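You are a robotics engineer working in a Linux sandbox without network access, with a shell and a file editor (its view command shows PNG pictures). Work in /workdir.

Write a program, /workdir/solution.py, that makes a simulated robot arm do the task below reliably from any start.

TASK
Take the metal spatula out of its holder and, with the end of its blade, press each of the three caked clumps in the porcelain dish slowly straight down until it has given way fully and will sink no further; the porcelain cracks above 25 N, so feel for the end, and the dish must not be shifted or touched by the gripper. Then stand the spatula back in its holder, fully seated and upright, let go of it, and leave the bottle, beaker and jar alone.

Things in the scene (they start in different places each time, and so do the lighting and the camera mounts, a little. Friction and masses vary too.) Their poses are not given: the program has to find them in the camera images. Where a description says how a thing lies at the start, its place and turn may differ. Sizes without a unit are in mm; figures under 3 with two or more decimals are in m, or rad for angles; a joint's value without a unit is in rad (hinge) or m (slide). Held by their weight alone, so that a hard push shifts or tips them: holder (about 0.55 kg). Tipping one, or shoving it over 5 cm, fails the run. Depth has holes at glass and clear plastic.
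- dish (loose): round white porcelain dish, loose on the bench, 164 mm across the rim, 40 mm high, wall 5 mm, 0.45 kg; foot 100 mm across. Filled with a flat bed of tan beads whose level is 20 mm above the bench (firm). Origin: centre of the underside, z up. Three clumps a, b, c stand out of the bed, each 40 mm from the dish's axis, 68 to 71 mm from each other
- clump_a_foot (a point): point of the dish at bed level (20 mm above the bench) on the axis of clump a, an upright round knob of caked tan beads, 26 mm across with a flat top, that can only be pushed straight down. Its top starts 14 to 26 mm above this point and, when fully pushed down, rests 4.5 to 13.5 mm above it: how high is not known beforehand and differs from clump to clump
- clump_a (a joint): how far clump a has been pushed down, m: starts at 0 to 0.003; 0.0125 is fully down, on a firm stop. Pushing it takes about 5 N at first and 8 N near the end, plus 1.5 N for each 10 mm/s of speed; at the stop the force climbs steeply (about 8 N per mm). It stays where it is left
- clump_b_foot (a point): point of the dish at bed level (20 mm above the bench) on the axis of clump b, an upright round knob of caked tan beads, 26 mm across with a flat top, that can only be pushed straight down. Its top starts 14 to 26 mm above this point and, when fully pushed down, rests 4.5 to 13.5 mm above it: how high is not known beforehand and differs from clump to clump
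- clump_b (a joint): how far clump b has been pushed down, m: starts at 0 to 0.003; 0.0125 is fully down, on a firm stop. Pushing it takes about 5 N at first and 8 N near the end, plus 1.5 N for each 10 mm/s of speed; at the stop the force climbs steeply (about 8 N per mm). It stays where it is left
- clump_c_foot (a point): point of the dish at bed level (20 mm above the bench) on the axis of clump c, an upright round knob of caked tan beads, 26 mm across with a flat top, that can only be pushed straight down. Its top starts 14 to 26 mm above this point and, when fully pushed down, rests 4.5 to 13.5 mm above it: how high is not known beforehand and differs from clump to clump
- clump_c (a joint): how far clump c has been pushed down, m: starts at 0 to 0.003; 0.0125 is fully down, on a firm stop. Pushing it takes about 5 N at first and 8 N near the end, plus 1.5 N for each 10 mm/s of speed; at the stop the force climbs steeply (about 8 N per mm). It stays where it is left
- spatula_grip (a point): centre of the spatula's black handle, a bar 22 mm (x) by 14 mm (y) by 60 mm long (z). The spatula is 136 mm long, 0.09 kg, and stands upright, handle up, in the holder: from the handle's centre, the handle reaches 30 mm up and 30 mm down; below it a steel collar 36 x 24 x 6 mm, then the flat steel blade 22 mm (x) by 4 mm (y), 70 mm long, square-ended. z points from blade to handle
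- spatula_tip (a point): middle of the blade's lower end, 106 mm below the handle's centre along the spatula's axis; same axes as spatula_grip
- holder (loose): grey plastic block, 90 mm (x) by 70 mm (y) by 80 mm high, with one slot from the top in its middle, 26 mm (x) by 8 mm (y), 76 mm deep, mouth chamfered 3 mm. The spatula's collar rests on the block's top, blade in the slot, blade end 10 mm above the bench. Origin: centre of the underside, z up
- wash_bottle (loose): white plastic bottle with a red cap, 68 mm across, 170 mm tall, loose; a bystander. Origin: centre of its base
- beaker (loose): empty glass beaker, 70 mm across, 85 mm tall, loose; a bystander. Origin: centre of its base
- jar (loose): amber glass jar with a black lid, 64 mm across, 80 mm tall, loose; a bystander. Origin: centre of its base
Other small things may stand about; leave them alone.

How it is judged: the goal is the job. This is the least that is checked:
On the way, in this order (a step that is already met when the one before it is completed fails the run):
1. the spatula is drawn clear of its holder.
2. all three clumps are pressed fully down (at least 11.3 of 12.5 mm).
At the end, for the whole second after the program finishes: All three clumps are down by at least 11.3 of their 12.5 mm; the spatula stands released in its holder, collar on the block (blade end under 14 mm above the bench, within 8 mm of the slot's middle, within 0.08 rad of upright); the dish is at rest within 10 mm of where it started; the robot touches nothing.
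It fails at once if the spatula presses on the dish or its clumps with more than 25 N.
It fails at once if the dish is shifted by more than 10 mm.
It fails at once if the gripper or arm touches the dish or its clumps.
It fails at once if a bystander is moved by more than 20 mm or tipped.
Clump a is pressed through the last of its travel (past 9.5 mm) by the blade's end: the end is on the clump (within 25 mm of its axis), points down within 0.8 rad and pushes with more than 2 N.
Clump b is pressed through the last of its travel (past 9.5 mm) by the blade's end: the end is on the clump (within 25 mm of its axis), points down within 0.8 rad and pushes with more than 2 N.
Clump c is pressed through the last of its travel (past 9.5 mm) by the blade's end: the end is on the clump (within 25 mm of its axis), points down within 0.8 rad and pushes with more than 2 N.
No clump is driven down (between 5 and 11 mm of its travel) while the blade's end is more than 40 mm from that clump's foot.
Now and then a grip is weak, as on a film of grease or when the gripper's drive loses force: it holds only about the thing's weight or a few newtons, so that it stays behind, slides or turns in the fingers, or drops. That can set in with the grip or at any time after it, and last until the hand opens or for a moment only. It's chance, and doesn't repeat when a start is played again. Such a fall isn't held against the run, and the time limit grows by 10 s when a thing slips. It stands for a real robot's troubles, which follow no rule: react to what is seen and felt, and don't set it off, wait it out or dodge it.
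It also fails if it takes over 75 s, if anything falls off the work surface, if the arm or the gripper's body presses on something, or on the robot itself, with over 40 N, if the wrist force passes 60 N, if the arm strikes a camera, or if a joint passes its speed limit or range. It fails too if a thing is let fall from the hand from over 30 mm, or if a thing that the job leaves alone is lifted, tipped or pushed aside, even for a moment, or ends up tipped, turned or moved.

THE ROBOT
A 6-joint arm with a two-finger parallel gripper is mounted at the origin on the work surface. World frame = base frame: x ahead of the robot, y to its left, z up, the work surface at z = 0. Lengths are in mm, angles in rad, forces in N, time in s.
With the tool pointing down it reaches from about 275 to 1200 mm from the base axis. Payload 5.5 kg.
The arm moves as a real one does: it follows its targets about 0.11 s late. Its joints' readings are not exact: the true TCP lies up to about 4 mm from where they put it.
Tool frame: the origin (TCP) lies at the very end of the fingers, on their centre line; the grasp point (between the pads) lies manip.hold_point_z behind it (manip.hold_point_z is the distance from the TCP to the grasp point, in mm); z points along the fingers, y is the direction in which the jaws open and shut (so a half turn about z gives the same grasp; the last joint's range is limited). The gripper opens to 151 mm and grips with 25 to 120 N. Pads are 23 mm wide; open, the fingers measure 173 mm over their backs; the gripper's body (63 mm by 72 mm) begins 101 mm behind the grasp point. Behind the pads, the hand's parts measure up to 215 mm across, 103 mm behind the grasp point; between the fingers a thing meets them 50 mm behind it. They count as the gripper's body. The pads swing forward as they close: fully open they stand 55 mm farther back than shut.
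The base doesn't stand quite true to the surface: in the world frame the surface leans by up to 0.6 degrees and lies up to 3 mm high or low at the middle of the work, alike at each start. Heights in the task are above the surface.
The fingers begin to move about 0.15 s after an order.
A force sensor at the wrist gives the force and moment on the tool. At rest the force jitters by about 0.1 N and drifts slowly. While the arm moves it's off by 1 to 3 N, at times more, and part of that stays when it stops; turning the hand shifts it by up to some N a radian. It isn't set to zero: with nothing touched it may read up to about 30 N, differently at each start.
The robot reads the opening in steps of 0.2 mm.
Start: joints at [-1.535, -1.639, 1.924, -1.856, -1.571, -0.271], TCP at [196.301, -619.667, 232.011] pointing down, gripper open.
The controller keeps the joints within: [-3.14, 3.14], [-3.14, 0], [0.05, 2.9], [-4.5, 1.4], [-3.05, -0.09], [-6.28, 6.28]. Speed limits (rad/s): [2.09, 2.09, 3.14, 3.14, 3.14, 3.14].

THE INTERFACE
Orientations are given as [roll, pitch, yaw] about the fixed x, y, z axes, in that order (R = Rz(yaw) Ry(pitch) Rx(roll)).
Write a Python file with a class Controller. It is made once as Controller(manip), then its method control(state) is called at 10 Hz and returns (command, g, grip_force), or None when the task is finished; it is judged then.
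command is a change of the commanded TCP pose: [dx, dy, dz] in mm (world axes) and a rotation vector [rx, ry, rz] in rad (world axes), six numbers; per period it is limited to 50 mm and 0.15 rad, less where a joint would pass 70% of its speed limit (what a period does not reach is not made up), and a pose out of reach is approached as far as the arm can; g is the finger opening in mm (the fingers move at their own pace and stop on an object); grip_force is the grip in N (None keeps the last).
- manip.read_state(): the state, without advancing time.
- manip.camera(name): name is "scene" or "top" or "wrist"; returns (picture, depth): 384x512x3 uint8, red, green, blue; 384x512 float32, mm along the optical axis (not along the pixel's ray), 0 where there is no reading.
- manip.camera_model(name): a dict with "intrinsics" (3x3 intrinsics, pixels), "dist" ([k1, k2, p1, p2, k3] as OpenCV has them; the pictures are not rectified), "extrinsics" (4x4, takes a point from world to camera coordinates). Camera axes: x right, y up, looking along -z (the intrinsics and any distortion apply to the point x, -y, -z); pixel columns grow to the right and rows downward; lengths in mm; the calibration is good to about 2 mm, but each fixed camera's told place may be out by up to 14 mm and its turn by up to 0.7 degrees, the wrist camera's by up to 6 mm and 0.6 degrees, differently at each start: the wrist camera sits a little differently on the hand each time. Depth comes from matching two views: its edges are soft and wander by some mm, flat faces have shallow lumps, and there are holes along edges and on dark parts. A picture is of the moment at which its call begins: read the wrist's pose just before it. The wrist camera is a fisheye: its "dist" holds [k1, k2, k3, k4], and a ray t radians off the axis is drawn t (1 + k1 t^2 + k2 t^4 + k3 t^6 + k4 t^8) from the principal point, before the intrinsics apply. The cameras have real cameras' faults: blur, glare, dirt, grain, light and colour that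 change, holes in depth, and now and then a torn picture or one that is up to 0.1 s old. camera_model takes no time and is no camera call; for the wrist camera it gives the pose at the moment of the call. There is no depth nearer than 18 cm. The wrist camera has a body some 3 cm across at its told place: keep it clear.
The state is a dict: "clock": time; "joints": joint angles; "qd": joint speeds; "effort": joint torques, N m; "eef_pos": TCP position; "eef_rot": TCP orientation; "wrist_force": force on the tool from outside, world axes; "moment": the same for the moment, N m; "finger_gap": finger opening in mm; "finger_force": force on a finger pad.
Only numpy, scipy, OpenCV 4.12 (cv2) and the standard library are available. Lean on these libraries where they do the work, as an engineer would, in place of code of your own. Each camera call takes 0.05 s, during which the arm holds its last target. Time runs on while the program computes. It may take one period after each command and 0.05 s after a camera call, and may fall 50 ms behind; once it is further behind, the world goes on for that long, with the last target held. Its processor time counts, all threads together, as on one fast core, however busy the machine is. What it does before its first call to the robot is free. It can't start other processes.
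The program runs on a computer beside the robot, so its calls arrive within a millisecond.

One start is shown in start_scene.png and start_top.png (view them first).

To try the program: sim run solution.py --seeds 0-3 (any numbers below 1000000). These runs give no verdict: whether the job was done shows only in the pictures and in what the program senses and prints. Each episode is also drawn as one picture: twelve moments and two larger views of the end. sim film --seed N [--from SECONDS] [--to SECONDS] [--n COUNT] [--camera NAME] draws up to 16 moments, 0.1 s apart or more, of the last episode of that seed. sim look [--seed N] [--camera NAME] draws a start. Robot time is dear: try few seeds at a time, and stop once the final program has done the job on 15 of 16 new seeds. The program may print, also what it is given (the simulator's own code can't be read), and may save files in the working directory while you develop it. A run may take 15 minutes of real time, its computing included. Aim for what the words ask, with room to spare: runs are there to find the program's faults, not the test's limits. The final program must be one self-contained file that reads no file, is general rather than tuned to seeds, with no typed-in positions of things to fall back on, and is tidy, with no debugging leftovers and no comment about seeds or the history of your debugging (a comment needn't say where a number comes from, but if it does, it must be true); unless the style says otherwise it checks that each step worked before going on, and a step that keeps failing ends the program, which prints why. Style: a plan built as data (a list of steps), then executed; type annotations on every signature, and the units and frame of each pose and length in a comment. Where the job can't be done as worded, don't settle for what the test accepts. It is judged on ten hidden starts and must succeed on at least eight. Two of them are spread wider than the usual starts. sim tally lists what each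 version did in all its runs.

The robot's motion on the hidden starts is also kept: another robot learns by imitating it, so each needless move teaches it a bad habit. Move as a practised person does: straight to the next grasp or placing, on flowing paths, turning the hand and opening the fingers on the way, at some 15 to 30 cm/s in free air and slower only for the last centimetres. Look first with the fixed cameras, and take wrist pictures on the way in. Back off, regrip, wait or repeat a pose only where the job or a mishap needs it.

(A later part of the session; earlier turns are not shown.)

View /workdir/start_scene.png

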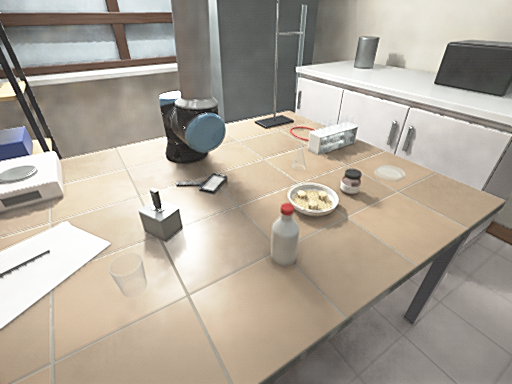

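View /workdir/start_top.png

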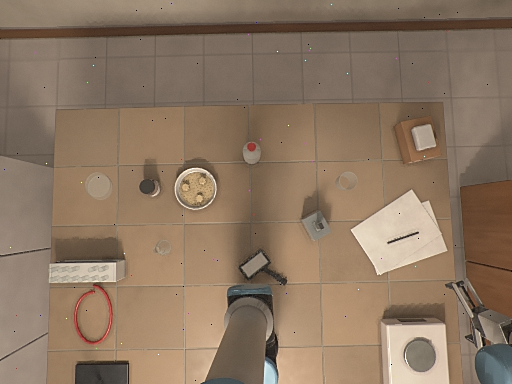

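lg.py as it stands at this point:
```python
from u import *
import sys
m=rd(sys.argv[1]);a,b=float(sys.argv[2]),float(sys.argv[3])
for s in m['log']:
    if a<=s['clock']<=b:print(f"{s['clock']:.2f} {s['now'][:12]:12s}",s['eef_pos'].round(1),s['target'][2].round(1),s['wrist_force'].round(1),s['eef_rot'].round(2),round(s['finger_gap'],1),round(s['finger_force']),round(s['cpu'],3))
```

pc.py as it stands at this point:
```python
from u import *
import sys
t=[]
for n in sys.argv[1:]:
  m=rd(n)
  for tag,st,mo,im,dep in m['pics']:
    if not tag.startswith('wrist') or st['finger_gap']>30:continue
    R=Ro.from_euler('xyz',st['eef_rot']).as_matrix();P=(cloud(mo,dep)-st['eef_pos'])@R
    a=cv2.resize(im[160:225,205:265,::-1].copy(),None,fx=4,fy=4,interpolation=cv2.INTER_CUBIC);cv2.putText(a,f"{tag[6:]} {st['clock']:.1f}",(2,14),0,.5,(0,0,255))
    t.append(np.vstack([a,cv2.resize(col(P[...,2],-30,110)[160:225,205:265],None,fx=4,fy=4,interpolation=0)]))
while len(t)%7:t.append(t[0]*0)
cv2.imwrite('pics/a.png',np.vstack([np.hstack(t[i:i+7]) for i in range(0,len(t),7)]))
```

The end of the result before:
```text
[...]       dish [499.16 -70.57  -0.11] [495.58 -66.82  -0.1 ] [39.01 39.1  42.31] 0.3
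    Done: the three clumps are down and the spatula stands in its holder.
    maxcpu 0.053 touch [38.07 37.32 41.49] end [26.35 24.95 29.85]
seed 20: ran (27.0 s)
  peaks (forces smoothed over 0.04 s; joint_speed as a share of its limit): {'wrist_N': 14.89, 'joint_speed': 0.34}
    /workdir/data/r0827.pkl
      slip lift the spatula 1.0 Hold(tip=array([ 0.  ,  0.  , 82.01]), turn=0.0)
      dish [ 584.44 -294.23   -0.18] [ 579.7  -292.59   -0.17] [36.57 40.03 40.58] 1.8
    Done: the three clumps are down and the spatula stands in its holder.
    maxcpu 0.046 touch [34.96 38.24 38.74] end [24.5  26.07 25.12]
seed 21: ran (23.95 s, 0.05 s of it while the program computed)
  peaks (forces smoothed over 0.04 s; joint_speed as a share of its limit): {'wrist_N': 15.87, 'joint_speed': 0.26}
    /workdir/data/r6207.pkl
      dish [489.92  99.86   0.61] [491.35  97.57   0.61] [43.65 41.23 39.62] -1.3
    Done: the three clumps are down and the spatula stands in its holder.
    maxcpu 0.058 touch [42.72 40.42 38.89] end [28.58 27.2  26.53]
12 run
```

```bash
cd /workdir; python3 lg.py 50cc 6 15; python3 lg.py 5f9c 4.2 8.5 ; python3 lg.py 0ec0 0 5.5; python3 pc.py 50cc
```

View /workdir/pics/a.png

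```text
6.00 lift the spa [607.  147.6 138.8] 175.9 [-2.3 -5.1 -0.6] [-3.14  0.    0.08] 11.2 80 0.0
6.10 lift the spa [607.  147.7 156.6] 189.2 [-3.  -4.6 -1. ] [-3.14  0.    0.08] 11.2 80 0.0
6.20 carry it to  [607.1 147.7 173.7] 193.7 [-1.9 -5.3 -0.9] [-3.14 -0.    0.08] 11.2 80 0.036
6.35 carry it to  [607.3 147.3 188.9] 193.7 [-2.7 -5.1 -0.5] [ 3.14 -0.    0.08] 11.2 80 0.0
6.45 carry it to  [607.  144.4 192.7] 193.7 [-2.2 -4.2  0.6] [-3.14 -0.    0.08] 11.2 80 0.0
6.55 steady the s [606.7 135.5 193.5] 193.7 [-2.2 -4.3 -0.2] [-3.14 -0.    0.08] 13.6 9 0.0
6.65 steady the s [606.4 121.  193.6] 193.7 [-1.9 -6.7 -0.5] [3.14 0.   0.08] 11.0 84 0.0
6.75 steady the s [606.1 110.7 193.5] 193.7 [-1.9 -7.4 -0.7] [3.14 0.   0.08] 11.0 84 0.0
6.85 steady the s [606.2 111.5 193.5] 193.7 [-2.3 -7.  -0.8] [3.14 0.   0.08] 11.0 84 0.0
6.95 steady the s [606.4 120.6 193.5] 193.7 [-2.7 -6.3 -0.5] [-3.14  0.    0.08] 11.0 84 0.0
7.05 steady the s [606.6 131.4 193.5] 193.7 [-2.7 -5.3 -1.1] [-3.14  0.    0.08] 11.0 84 0.0
7.15 steady the s [606.8 139.7 193.6] 193.7 [-2.8 -4.1 -0.7] [-3.14  0.    0.08] 11.0 84 0.0
7.25 lift the spa [606.8 143.5 193.5] 195.2 [-2.5 -5.5 -0.4] [-3.14  0.    0.08] 11.0 84 0.023
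7.40 lift the spa [606.8 144.4 193.8] 198.3 [-2.2 -5.5 -1. ] [-3.14  0.    0.08] 11.0 84 0.0
7.50 carry it to  [606.8 144.4 195.2] 199.9 [-1.9 -5.6 -0.9] [-3.14  0.    0.08] 11.0 84 0.024
7.65 carry it to  [606.9 144.  198.2] 199.9 [-2.  -5.1 -0.5] [-3.14  0.    0.08] 11.0 84 0.0
7.75 carry it to  [606.8 141.2 199.4] 199.9 [-1.4 -4.2 -0.4] [-3.14  0.    0.08] 11.0 84 0.0
7.85 carry it to  [606.7 132.4 199.7] 199.9 [-1.4 -3.8 -0.6] [-3.14  0.    0.08] 11.0 84 0.0
7.95 carry it to  [606.4 115.8 199.8] 199.9 [-2.9 -5.4 -1. ] [-3.14  0.    0.08] 11.0 84 0.0
8.05 carry it to  [606.   92.9 199.8] 199.9 [-1.  -5.7 -0.3] [-3.14  0.    0.08] 11.0 84 0.0
8.15 carry it to  [605.5  67.2 199.8] 199.9 [-2.5 -5.2  0.2] [-3.14  0.    0.08] 11.0 84 0.0
8.25 carry it to  [604.9  40.9 199.7] 199.9 [-3.3 -5.7 -0.4] [-3.14  0.    0.08] 11.0 84 0.0
8.35 carry it to  [604.4  14.5 199.8] 199.9 [-2.4 -5.7 -0.5] [-3.14  0.    0.08] 11.0 84 0.0
8.45 carry it to  [603.8 -11.9 199.8] 199.9 [-2.1 -5.2 -0.8] [-3.14  0.    0.08] 11.0 84 0.0
8.55 carry it to  [603.3 -38.3 199.8] 199.9 [-1.6 -5.5 -0.6] [-3.14  0.    0.08] 11.0 84 0.0
8.65 carry it to  [602.7 -64.7 199.8] 199.9 [-2.8 -5.2 -0.3] [-3.14  0.    0.08] 11.0 84 0.0
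8.75 carry it to  [602.1 -91.1 199.8] 199.9 [-2.4 -5.3 -0.9] [-3.14  0.    0.08] 11.0 84 0.0
8.85 carry it to  [ 601.5 -117.5  199.8] 199.9 [-1.4 -5.4 -1.3] [-3.14  0.    0.08] 11.0 84 0.0
8.95 carry it to  [ 601.  -143.8  199.8] 199.9 [-1.4 -5.8 -0.4] [-3.14  0.    0.08] 11.0 84 0.0
9.05 carry it to  [ 600.4 -170.3  199.7] 199.9 [-2.6 -4.7 -0.4] [-3.14  0.    0.08] 11.0 84 0.025
9.20 carry it to  [ 599.6 -200.5  199.7] 195.2 [-2.1 -4.5 -1.8] [-3.14  0.    0.08] 11.0 84 0.001
9.30 carry it to  [ 599.3 -220.6  199.1] 185.9 [-1.2 -5.5  0.3] [ 3.14 -0.    0.08] 11.0 84 0.0
9.40 carry it to  [ 599.  -237.7  194.7] 176.7 [-2.7 -6.9 -0.2] [ 3.14 -0.    0.08] 11.0 84 0.0
9.50 press clump  [ 598.6 -247.5  186.5] 163.5 [-2.  -6.6 -0.6] [ 3.14 -0.    0.08] 11.0 84 0.036
9.65 press clump  [ 598.4 -251.3  175.2] 146.3 [-1.3 -6.1  1.4] [-3.14  0.    0.08] 11.0 84 0.0
9.75 press clump  [ 598.7 -250.9  163.6] 133.8 [-2.4 -6.1  0.5] [ 3.14 -0.    0.08] 11.0 84 0.0
9.85 press clump  [ 598.6 -249.3  148.3] 128.9 [-2.2 -4.7 -1.1] [-3.14  0.    0.08] 11.0 84 0.0
9.95 press clump  [ 598.3 -247.5  136. ] 127.9 [-1.7 -5.1 -1.5] [-3.14  0.    0.08] 11.0 84 0.0
10.05 press clump  [ 598.2 -246.5  129.8] 126.9 [-2.  -5.5 -1.3] [-3.14  0.    0.08] 11.0 84 0.0
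10.15 press clump  [ 598.4 -246.4  127.9] 125.9 [-2.2 -5.5 -0.3] [-3.14  0.    0.08] 11.0 84 0.0
10.25 press clump  [ 598.5 -246.5  126.9] 125.1 [-2.5 -5.2  3. ] [-3.14  0.    0.08] 11.0 84 0.0
10.35 press clump  [ 598.7 -246.6  126.3] 124.3 [-3.1 -4.9  5.4] [ 3.14 -0.    0.08] 11.0 85 0.0
10.45 press clump  [ 598.8 -246.7  125.5] 123.5 [-3.2 -4.8  5.6] [ 3.14 -0.    0.08] 11.0 85 0.0
10.55 press clump  [ 598.8 -246.7  124.7] 122.7 [-3.1 -4.4  5.8] [ 3.14 -0.    0.08] 11.0 85 0.0
10.65 press clump  [ 598.8 -246.7  123.9] 121.9 [-3.3 -4.4  6. ] [ 3.14 -0.    0.08] 11.0 85 0.0
10.75 press clump  [ 598.8 -246.7  123.2] 121.1 [-2.9 -4.2  5.9] [ 3.14 -0.    0.08] 11.0 85 0.0
10.85 press clump  [ 598.8 -246.7  122.3] 120.3 [-3.1 -4.4  6.4] [ 3.14 -0.    0.08] 11.0 85 0.0
10.95 press clump  [ 598.8 -246.7  121.5] 119.5 [-3.2 -4.5  6.7] [ 3.14 -0.    0.08] 11.0 85 0.0
11.05 press clump  [ 598.8 -246.7  120.8] 119.0 [-3.1 -4.6  6.7] [ 3.14 -0.    0.08] 11.0 85 0.0
11.15 press clump  [ 598.8 -246.8  120.1] 118.5 [-3.1 -4.8  6.7] [ 3.14 -0.    0.08] 11.0 85 0.001
11.25 press clump  [ 598.8 -246.7  119.5] 118.0 [-3.3 -4.6  7. ] [ 3.14 -0.    0.08] 11.0 85 0.0
11.35 press clump  [ 598.8 -246.7  119. ] 117.5 [-3.5 -4.8  7.1] [ 3.14 -0.    0.08] 11.0 85 0.0
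11.45 press clump  [ 598.9 -246.7  118.5] 117.0 [-3.2 -4.8  7.3] [ 3.14 -0.    0.08] 11.0 85 0.0
11.55 press clump  [ 598.8 -246.7  118. ] 116.5 [-3.2 -4.5  6.9] [ 3.14 -0.    0.08] 11.0 85 0.0
11.65 press clump  [ 598.9 -246.7  117.5] 116.0 [-3.5 -4.6  7.5] [ 3.14 -0.    0.08] 11.0 85 0.0
11.75 press clump  [ 598.9 -246.7  117. ] 115.5 [-3.5 -4.3  7.2] [ 3.14 -0.    0.08] 11.0 85 0.0
11.85 press clump  [ 598.9 -246.7  116.5] 115.0 [-3.6 -4.5  7.3] [ 3.14 -0.    0.08] 11.0 85 0.0
11.95 press clump  [ 598.8 -246.7  116. ] 114.5 [-3.5 -4.8  7.3] [ 3.14 -0.    0.08] 11.0 85 0.0
12.05 press clump  [ 598.9 -246.7  115.5] 114.0 [-3.3 -4.7  7.8] [ 3.14 -0.    0.08] 11.0 85 0.0
12.15 press clump  [ 598.9 -246.8  115.1] 113.5 [-3.7 -4.6  7.8] [ 3.14 -0.    0.08] 11.0 85 0.0
12.25 press clump  [ 598.9 -246.8  114.5] 113.0 [-3.5 -4.8  7.6] [ 3.14 -0.    0.08] 11.0 85 0.0
12.35 press clump  [ 598.9 -246.8  114.1] 112.5 [-3.6 -4.5  7.8] [ 3.14 -0.    0.08] 11.0 85 0.0
12.45 press clump  [ 598.9 -246.8  113.6] 112.0 [-3.8 -4.1  8.9] [ 3.14 -0.    0.08] 11.0 85 0.0
12.55 press clump  [ 599.  -246.8  113.2] 111.5 [-3.9 -4.1 10.9] [ 3.14 -0.    0.08] 11.0 86 0.0
12.65 press clump  [ 599.1 -247.   112.9] 112.3 [-4.7 -3.6 13.4] [ 3.14 -0.    0.08] 11.0 86 0.0
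12.75 lift off the [ 599.2 -247.   112.7] 112.7 [-4.7 -3.6 14.1] [ 3.14 -0.    0.08] 11.0 86 0.0
12.85 lift off the [ 599.1 -246.9  113.1] 113.4 [-4.2 -4.4 11.5] [ 3.14 -0.    0.08] 11.0 86 0.0
12.95 lift off the [ 599.  -246.9  113.4] 113.8 [-3.6 -4.5  9.4] [ 3.14 -0.    0.08] 11.0 86 0.0
13.05 lift off the [ 598.9 -246.8  113.8] 113.8 [-3.3 -5.   6.8] [ 3.14 -0.    0.08] 11.0 85 0.0
13.15 lift off the [ 598.8 -246.7  114.1] 113.8 [-2.9 -5.1  4.8] [ 3.14 -0.    0.08] 11.0 85 0.029
13.30 lift off the [ 598.8 -246.7  114.1] 113.8 [-2.8 -5.2  4.9] [ 3.14 -0.    0.08] 11.0 85 0.0
13.40 lift off the [ 598.7 -246.6  114. ] 113.8 [-2.  -5.5  0.3] [ 3.14 -0.    0.08] 17.4 0 0.0
13.50 lift off the [ 598.6 -246.5  113.8] 112.2 [-2.1 -5.5  0.5] [-3.14  0.    0.08] 22.9 0 0.0
13.60 lift off the [ 598.6 -246.6  113.5] 109.0 [-2.  -5.7  1. ] [ 3.14 -0.    0.08] 22.9 0 0.0
13.70 lift off the [ 598.7 -246.6  112.1] 107.4 [-2.3 -5.7  0.6] [ 3.14 -0.    0.08] 22.9 0 0.001
13.80 lift off the [ 598.6 -246.5  109.4] 107.4 [-1.9 -5.5  0.4] [-3.14  0.    0.08] 22.9 0 0.0
13.90 lift off the [ 598.5 -246.5  107.7] 107.4 [-2.  -5.3 -0.1] [-3.14  0.    0.08] 22.9 0 0.0
14.00 lift off the [ 598.5 -246.5  107.4] 107.4 [-2.  -5.6  0.2] [-3.14  0.    0.08] 16.7 0 0.0
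14.10 lift off the [ 598.7 -246.6  107.5] 107.4 [-2.7 -5.2  3.5] [ 3.14 -0.    0.08] 11.2 81 0.0
14.20 lift off the [ 598.7 -246.6  107.5] 111.0 [-2.5 -5.3  3.6] [ 3.14 -0.    0.08] 11.2 81 0.0
14.30 lift off the [ 598.6 -246.6  108. ] 118.1 [-1.9 -5.8 -0.8] [-3.14  0.    0.08] 11.2 80 0.0
14.40 lift off the [ 598.3 -246.4  111.1] 125.3 [-2.5 -5.7 -1.3] [-3.14  0.    0.08] 11.2 80 0.0
14.50 press clump  [ 598.4 -246.4  117.5] 128.7 [-2.2 -5.4 -0.6] [-3.14  0.    0.08] 11.2 80 0.03
14.65 press clump  [ 599.1 -247.   125.2] 128.4 [-2.9 -4.8 -0.8] [ 3.14 -0.    0.08] 11.2 80 0.0
14.75 press clump  [ 601.9 -249.5  127.8] 128.2 [-3.3 -5.1 -1.3] [-3.14  0.    0.08] 11.2 80 0.0
14.85 press clump  [ 608.8 -255.8  128.3] 128.2 [-2.3 -4.4 -0.6] [-3.14  0.    0.08] 11.2 80 0.0
14.95 press clump  [ 618.2 -264.5  128.2] 128.2 [-2.1 -5.2 -1.6] [-3.14  0.    0.08] 11.2 80 0.0
4.27 grip the han [ 429.9 -145.7   91.7] 91.3 [4.8 0.6 4.5] [ 3.14 -0.    0.13] 11.2 80 0.0
4.37 lift the spa [ 429.9 -145.6   91.7] 95.7 [4.7 0.5 4.5] [ 3.14 -0.    0.13] 11.2 80 0.001
4.47 steady the s [ 429.6 -145.4   92.1] 103.7 [ 4.7 -0.  -4.3] [-3.14 -0.    0.13] 13.1 25 0.0
4.57 steady the s [ 429.3 -145.2   95.9] 107.0 [ 4.8 -0.7 -4. ] [-3.14  0.    0.13] 13.4 20 0.0
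4.67 steady the s [ 429.6 -145.4  102.3] 107.0 [ 4.9 -0.2 -2.8] [-3.14  0.    0.13] 13.4 20 0.0
4.77 steady the s [ 429.9 -145.6  106.1] 107.0 [ 5.2 -0.2 -2.6] [ 3.14 -0.    0.13] 13.4 20 0.0
4.87 steady the s [ 430.  -145.7  106.9] 105.0 [ 5.1 -0.2 -3.1] [ 3.14 -0.    0.13] 13.4 20 0.031
5.02 steady the s [ 429.9 -145.6  106.6] 99.9 [ 5.  -0.2 -3. ] [-3.14 -0.    0.13] 13.4 20 0.001
5.12 steady the s [ 430.  -145.7  104.5] 96.8 [ 5.  -0.2 -2.5] [ 3.14 -0.    0.13] 13.4 20 0.0
5.22 steady the s [ 429.9 -145.6  100.4] 94.9 [ 4.7 -0.4 -2.7] [-3.14  0.    0.13] 13.4 20 0.0
5.32 steady the s [ 429.8 -145.6   97.2] 93.8 [ 5.1  0.2 -3.4] [-3.14  0.    0.13] 13.4 20 0.0
5.42 steady the s [ 429.8 -145.5   95.1] 93.0 [ 4.8  0.  -2.9] [-3.14  0.    0.13] 13.4 20 0.0
5.52 steady the s [ 429.9 -145.6   93.9] 92.2 [ 5.   0.  -3.1] [-3.14  0.    0.13] 13.4 20 0.0
5.62 steady the s [ 429.8 -145.6   93. ] 91.4 [ 4.9 -0.3 -2.9] [-3.14  0.    0.13] 13.4 20 0.0
5.72 steady the s [ 429.9 -145.6   92.2] 90.6 [ 4.6  0.3 -2.8] [-3.14  0.    0.13] 13.4 20 0.001
5.82 steady the s [ 429.9 -145.6   91.4] 89.8 [ 4.2  0.6 -0.9] [-3.14  0.    0.13] 13.4 20 0.001
5.92 steady the s [ 430.  -145.7   90.8] 89.0 [4.9 0.4 0.2] [ 3.14 -0.    0.13] 13.4 20 0.0
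6.02 steady the s [ 430.  -145.7   90. ] 88.2 [5.1 0.8 0.3] [ 3.14 -0.    0.13] 13.4 20 0.0
6.12 steady the s [ 430.  -145.7   89.2] 87.4 [4.6 0.7 0.2] [ 3.14 -0.    0.13] 13.4 20 0.0
6.22 steady the s [ 430.  -145.7   88.4] 86.6 [4.9 0.6 0.1] [ 3.14 -0.    0.13] 13.4 20 0.0
6.32 steady the s [ 430.  -145.7   87.6] 85.8 [4.6 0.7 0.1] [ 3.14 -0.    0.13] 13.4 20 0.0
6.42 steady the s [ 430.  -145.7   86.8] 85.0 [4.8 0.3 0.2] [ 3.14 -0.    0.13] 13.4 20 0.0
6.52 steady the s [ 430.  -145.7   86. ] 84.2 [ 4.7  0.2 -0.1] [ 3.14 -0.    0.13] 13.4 20 0.0
6.62 steady the s [ 430.  -145.7   85.2] 83.4 [4.9 0.8 0.1] [ 3.14 -0.    0.13] 13.4 20 0.0
6.72 steady the s [ 430.  -145.7   84.4] 82.6 [ 4.7  0.5 -0.1] [ 3.14 -0.    0.13] 13.4 20 0.0
6.82 steady the s [ 430.4 -146.    84.1] 84.4 [ 2.6  2.5 13. ] [ 3.14 -0.    0.13] 13.6 22 0.019
6.97 steady the s [ 430.8 -146.3   84.1] 84.4 [5.9 0.6 7.4] [ 3.14 -0.    0.13] 13.9 14 0.0
7.07 steady the s [ 430.1 -145.8   84.2] 84.4 [ 4.6 -0.  -1.9] [ 3.14 -0.    0.13] 20.1 0 0.001
7.17 steady the s [ 430.  -145.7   84.4] 86.3 [ 5.  -0.4 -2. ] [ 3.14 -0.    0.13] 35.1 0 0.0
7.27 steady the s [ 429.9 -145.6   84.7] 90.2 [ 4.8 -0.1 -2.5] [-3.14  0.    0.13] 36.1 0 0.0
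7.37 steady the s [ 429.9 -145.6   86.5] 92.1 [ 4.9 -0.3 -2.6] [-3.14  0.    0.13] 36.1 0 0.0
7.47 steady the s [ 429.9 -145.6   89.6] 92.1 [ 5.1 -0.2 -2.1] [-3.14  0.    0.13] 36.1 0 0.0
7.57 steady the s [ 430.  -145.7   91.7] 92.1 [ 4.8 -0.2 -2. ] [ 3.14 -0.    0.13] 36.1 0 0.0
7.67 steady the s [ 430.  -145.7   92.1] 92.1 [ 5.1 -0.1 -1.8] [ 3.14 -0.    0.13] 29.6 0 0.0
7.77 steady the s [ 430.  -145.7   92.2] 92.1 [ 4.  -1.9  4.2] [ 3.14 -0.    0.13] 13.9 6 0.0
7.87 steady the s [ 430.4 -146.    92.7] 92.1 [4.6 0.1 4.4] [ 3.14 -0.    0.13] 11.2 81 0.0
7.97 lift the spa [ 430.4 -146.1   92.7] 96.5 [5.  0.1 4.4] [ 3.14 -0.    0.13] 11.2 81 0.001
8.07 lift the spa [ 430.  -145.7   93.1] 109.7 [ 4.8 -0.2 -3.9] [ 3.14 -0.    0.13] 11.2 80 0.0
8.17 lift the spa [ 429.6 -145.4   97.5] 127.3 [ 5.2 -0.4 -5.3] [-3.14  0.    0.13] 11.2 80 0.0
8.27 lift the spa [ 429.7 -145.4  109.4] 144.9 [ 4.9 -0.  -3.9] [-3.14  0.    0.13] 11.2 80 0.0
8.37 lift the spa [ 429.9 -145.6  125.9] 162.6 [ 5.3 -0.5 -3.6] [-3.14  0.    0.13] 11.2 80 0.0
8.47 lift the spa [ 430.  -145.7  143.4] 180.2 [ 4.2  0.5 -3.8] [-3.14  0.    0.13] 11.2 80 0.0
0.00 reach for th [ 196.3 -619.7  232. ] 232.0 [ 2.5 -0.6  2.7] [-3.14  0.   -1.26] 150.8 0 0.113
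0.15 reach for th [ 196.4 -619.3  232. ] 232.0 [ 2.5 -1.1  3.1] [ 3.14 -0.   -1.26] 150.8 0 0.0
0.25 reach for th [ 197.2 -616.5  232. ] 231.9 [ 2.2 -1.9  2.9] [-3.14 -0.   -1.26] 146.3 0 0.0
0.35 reach for th [ 199.6 -607.6  231.8] 231.9 [ 1.9 -2.   2.9] [-3.14  0.   -1.24] 134.3 0 0.001
0.45 reach for th [ 204.3 -591.2  231.9] 231.8 [ 2.2 -1.1  2.3] [-3.14  0.   -1.21] 118.8 0 0.0
0.55 reach for th [ 210.8 -568.5  232. ] 231.7 [ 2.8 -1.3  2.1] [-3.14  0.   -1.16] 99.9 0 0.001
0.65 reach for th [ 218.  -542.9  232. ] 231.7 [ 2.7 -1.   1.7] [-3.14  0.   -1.12] 80.5 0 0.0
0.75 reach for th [ 225.4 -516.8  232. ] 231.6 [ 2.2 -0.6  2.9] [-3.14  0.   -1.06] 64.5 0 0.0
0.85 reach for th [ 232.8 -490.6  232. ] 231.6 [ 3.  -0.6  2.1] [ 3.14 -0.   -1.01] 48.5 0 0.0
0.95 reach for th [ 240.2 -464.3  231.9] 231.5 [ 4.1 -0.5  1.5] [-3.14 -0.   -0.96] 36.1 0 0.0
1.05 reach for th [ 247.6 -438.   231.8] 231.5 [ 2.5 -1.   3.5] [-3.14  0.   -0.91] 36.1 0 0.001
1.15 reach for th [ 254.9 -411.8  231.7] 231.4 [ 3.  -0.3  2.7] [-3.14  0.   -0.86] 36.1 0 0.001
1.25 reach for th [ 262.3 -385.6  231.7] 231.3 [ 2.6 -1.7  3. ] [ 3.14  0.   -0.81] 36.1 0 0.0
1.35 reach for th [ 269.7 -359.3  231.6] 231.3 [ 3.4 -0.9  1.6] [ 3.14  0.   -0.76] 36.1 0 0.0
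1.45 reach for th [ 277.1 -333.1  231.5] 231.2 [3.8 0.1 3. ] [-3.14  0.   -0.71] 36.1 0 0.0
1.55 reach for th [ 284.5 -306.9  231.5] 231.2 [3.4 0.  2.7] [ 3.14 -0.   -0.66] 36.1 0 0.001
1.65 reach for th [ 291.9 -280.7  231.4] 231.1 [ 3.3 -0.8  2.9] [ 3.14 -0.   -0.61] 36.1 0 0.0
1.75 reach for th [ 299.3 -254.5  231.3] 231.0 [ 2.7 -0.8  2.3] [ 3.14 -0.   -0.56] 36.1 0 0.001
1.85 reach for th [ 306.7 -228.2  231.2] 231.0 [ 3.6 -0.4  2.7] [ 3.14 -0.   -0.51] 36.1 0 0.0
1.95 reach for th [ 314.1 -202.   231.2] 230.9 [ 3.9 -0.3  3.2] [ 3.14 -0.   -0.46] 36.1 0 0.0
2.05 reach for th [ 321.5 -175.8  231.1] 230.9 [4.3 0.3 3.2] [ 3.14 -0.   -0.4 ] 36.1 0 0.001
2.15 reach for th [ 328.9 -149.6  231. ] 230.8 [4.1 0.6 1.8] [ 3.14 -0.   -0.35] 36.1 0 0.0
2.25 reach for th [ 336.2 -123.4  230.9] 230.8 [4.6 0.9 3.3] [ 3.14 -0.   -0.3 ] 36.1 0 0.0
2.35 reach for th [343.6 -97.2 230.9] 230.7 [4.3 1.  3.6] [ 3.14 -0.   -0.25] 36.1 0 0.0
2.45 reach for th [350.9 -70.9 230.8] 230.6 [2.7 0.1 2.5] [ 3.14 -0.   -0.2 ] 36.1 0 0.0
2.55 reach for th [358.3 -44.8 230.8] 230.6 [3.3 1.2 3.3] [ 3.14 -0.   -0.15] 36.1 0 0.0
2.65 reach for th [365.6 -18.6 230.7] 230.5 [3.1 0.4 2.7] [ 3.14 -0.   -0.1 ] 36.1 0 0.0
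2.75 reach for th [373.    7.7 230.7] 230.5 [3.1 0.7 2.5] [ 3.14 -0.   -0.05] 36.1 0 0.0
2.85 reach for th [380.3  33.8 230.7] 230.4 [3.1 0.9 1.5] [ 3.14 -0.    0.  ] 36.1 0 0.0
2.95 reach for th [387.7  60.1 230.6] 230.3 [5.1 0.8 3.5] [ 3.14 -0.    0.05] 36.1 0 0.0
3.05 reach for th [395.1  86.3 230.6] 230.3 [2.4 0.9 2.5] [ 3.14 -0.    0.1 ] 36.1 0 0.0
3.15 reach for th [402.4 112.5 230.6] 230.2 [4.2 0.4 3.4] [ 3.14 -0.    0.15] 36.1 0 0.0
3.25 reach for th [409.8 138.7 230.5] 230.2 [2.4 0.7 3. ] [ 3.14 -0.    0.21] 36.1 0 0.001
3.35 reach for th [417.1 165.  230.5] 230.1 [3.4 0.7 3.4] [ 3.14 -0.    0.26] 36.1 0 0.0
3.45 reach for th [424.5 191.2 230.5] 230.1 [4.4 0.9 4. ] [ 3.14 -0.    0.31] 36.1 0 0.033
3.60 reach for th [432.6 221.4 230.2] 225.6 [ 3.4 -1.2  3.2] [3.14 0.   0.37] 36.1 0 0.0
3.70 reach for th [438.4 241.3 229.6] 216.8 [3.8 1.4 3.9] [ 3.14 -0.    0.4 ] 36.1 0 0.0
3.80 reach for th [443.2 258.3 225.4] 208.0 [4.4 1.9 3.7] [ 3.14 -0.    0.44] 36.1 0 0.0
3.90 reach for th [445.8 268.1 217.5] 199.2 [4.1 2.2 3.2] [-3.14 -0.    0.46] 36.1 0 0.04
4.05 reach for th [446.9 272.2 207.3] 190.4 [3.3 1.4 3.1] [-3.14  0.    0.46] 36.1 0 0.0
4.15 reach for th [448.8 272.7 199.8] 181.6 [3.6 1.  2.7] [ 3.14 -0.    0.45] 36.1 0 0.0
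4.25 reach for th [451.5 273.1 191.2] 174.0 [3.5 1.6 3.3] [ 3.14 -0.    0.44] 36.1 0 0.039
4.40 reach for th [453.3 273.4 181.2] 164.3 [3.6 1.1 3.2] [-3.14  0.    0.43] 36.1 0 0.0
4.50 reach for th [453.6 273.5 174.2] 151.4 [3.9 0.8 3.5] [ 3.14 -0.    0.42] 36.1 0 0.0
4.60 reach for th [453.5 273.6 164.5] 138.5 [ 4.1 -0.   3. ] [ 3.14 -0.    0.42] 36.1 0 0.0
4.70 reach for th [453.5 273.6 152.4] 125.5 [3.7 1.  3.2] [ 3.14 -0.    0.42] 36.1 0 0.0
4.80 reach for th [453.5 273.6 139.5] 112.6 [4.8 1.2 3.5] [ 3.14 -0.    0.42] 36.1 0 0.0
4.90 reach for th [453.5 273.5 126.6] 99.7 [3.9 0.9 2.4] [ 3.14 -0.    0.42] 36.1 0 0.0
5.00 reach for th [453.5 273.5 113.6] 90.0 [3.9 0.7 2.2] [ 3.14 -0.    0.42] 36.1 0 0.0
5.10 reach for th [453.3 273.5 101.2] 86.7 [4.3 1.5 2.1] [-3.14  0.    0.42] 36.1 0 0.0
5.20 grip the han [453.1 273.5  91.8] 86.7 [3.5 1.2 2. ] [-3.14  0.    0.42] 36.1 0 0.001
5.30 grip the han [453.1 273.5  87.7] 86.7 [4.1 1.  2. ] [-3.14  0.    0.42] 36.1 0 0.001
5.40 grip the han [453.2 273.5  86.9] 86.7 [4.3 1.1 2.6] [-3.14  0.    0.42] 29.6 0 0.0
5.50 grip the han [453.3 273.5  86.8] 86.7 [3.6 1.  4.8] [-3.14  0.    0.42] 13.9 4 0.0
```

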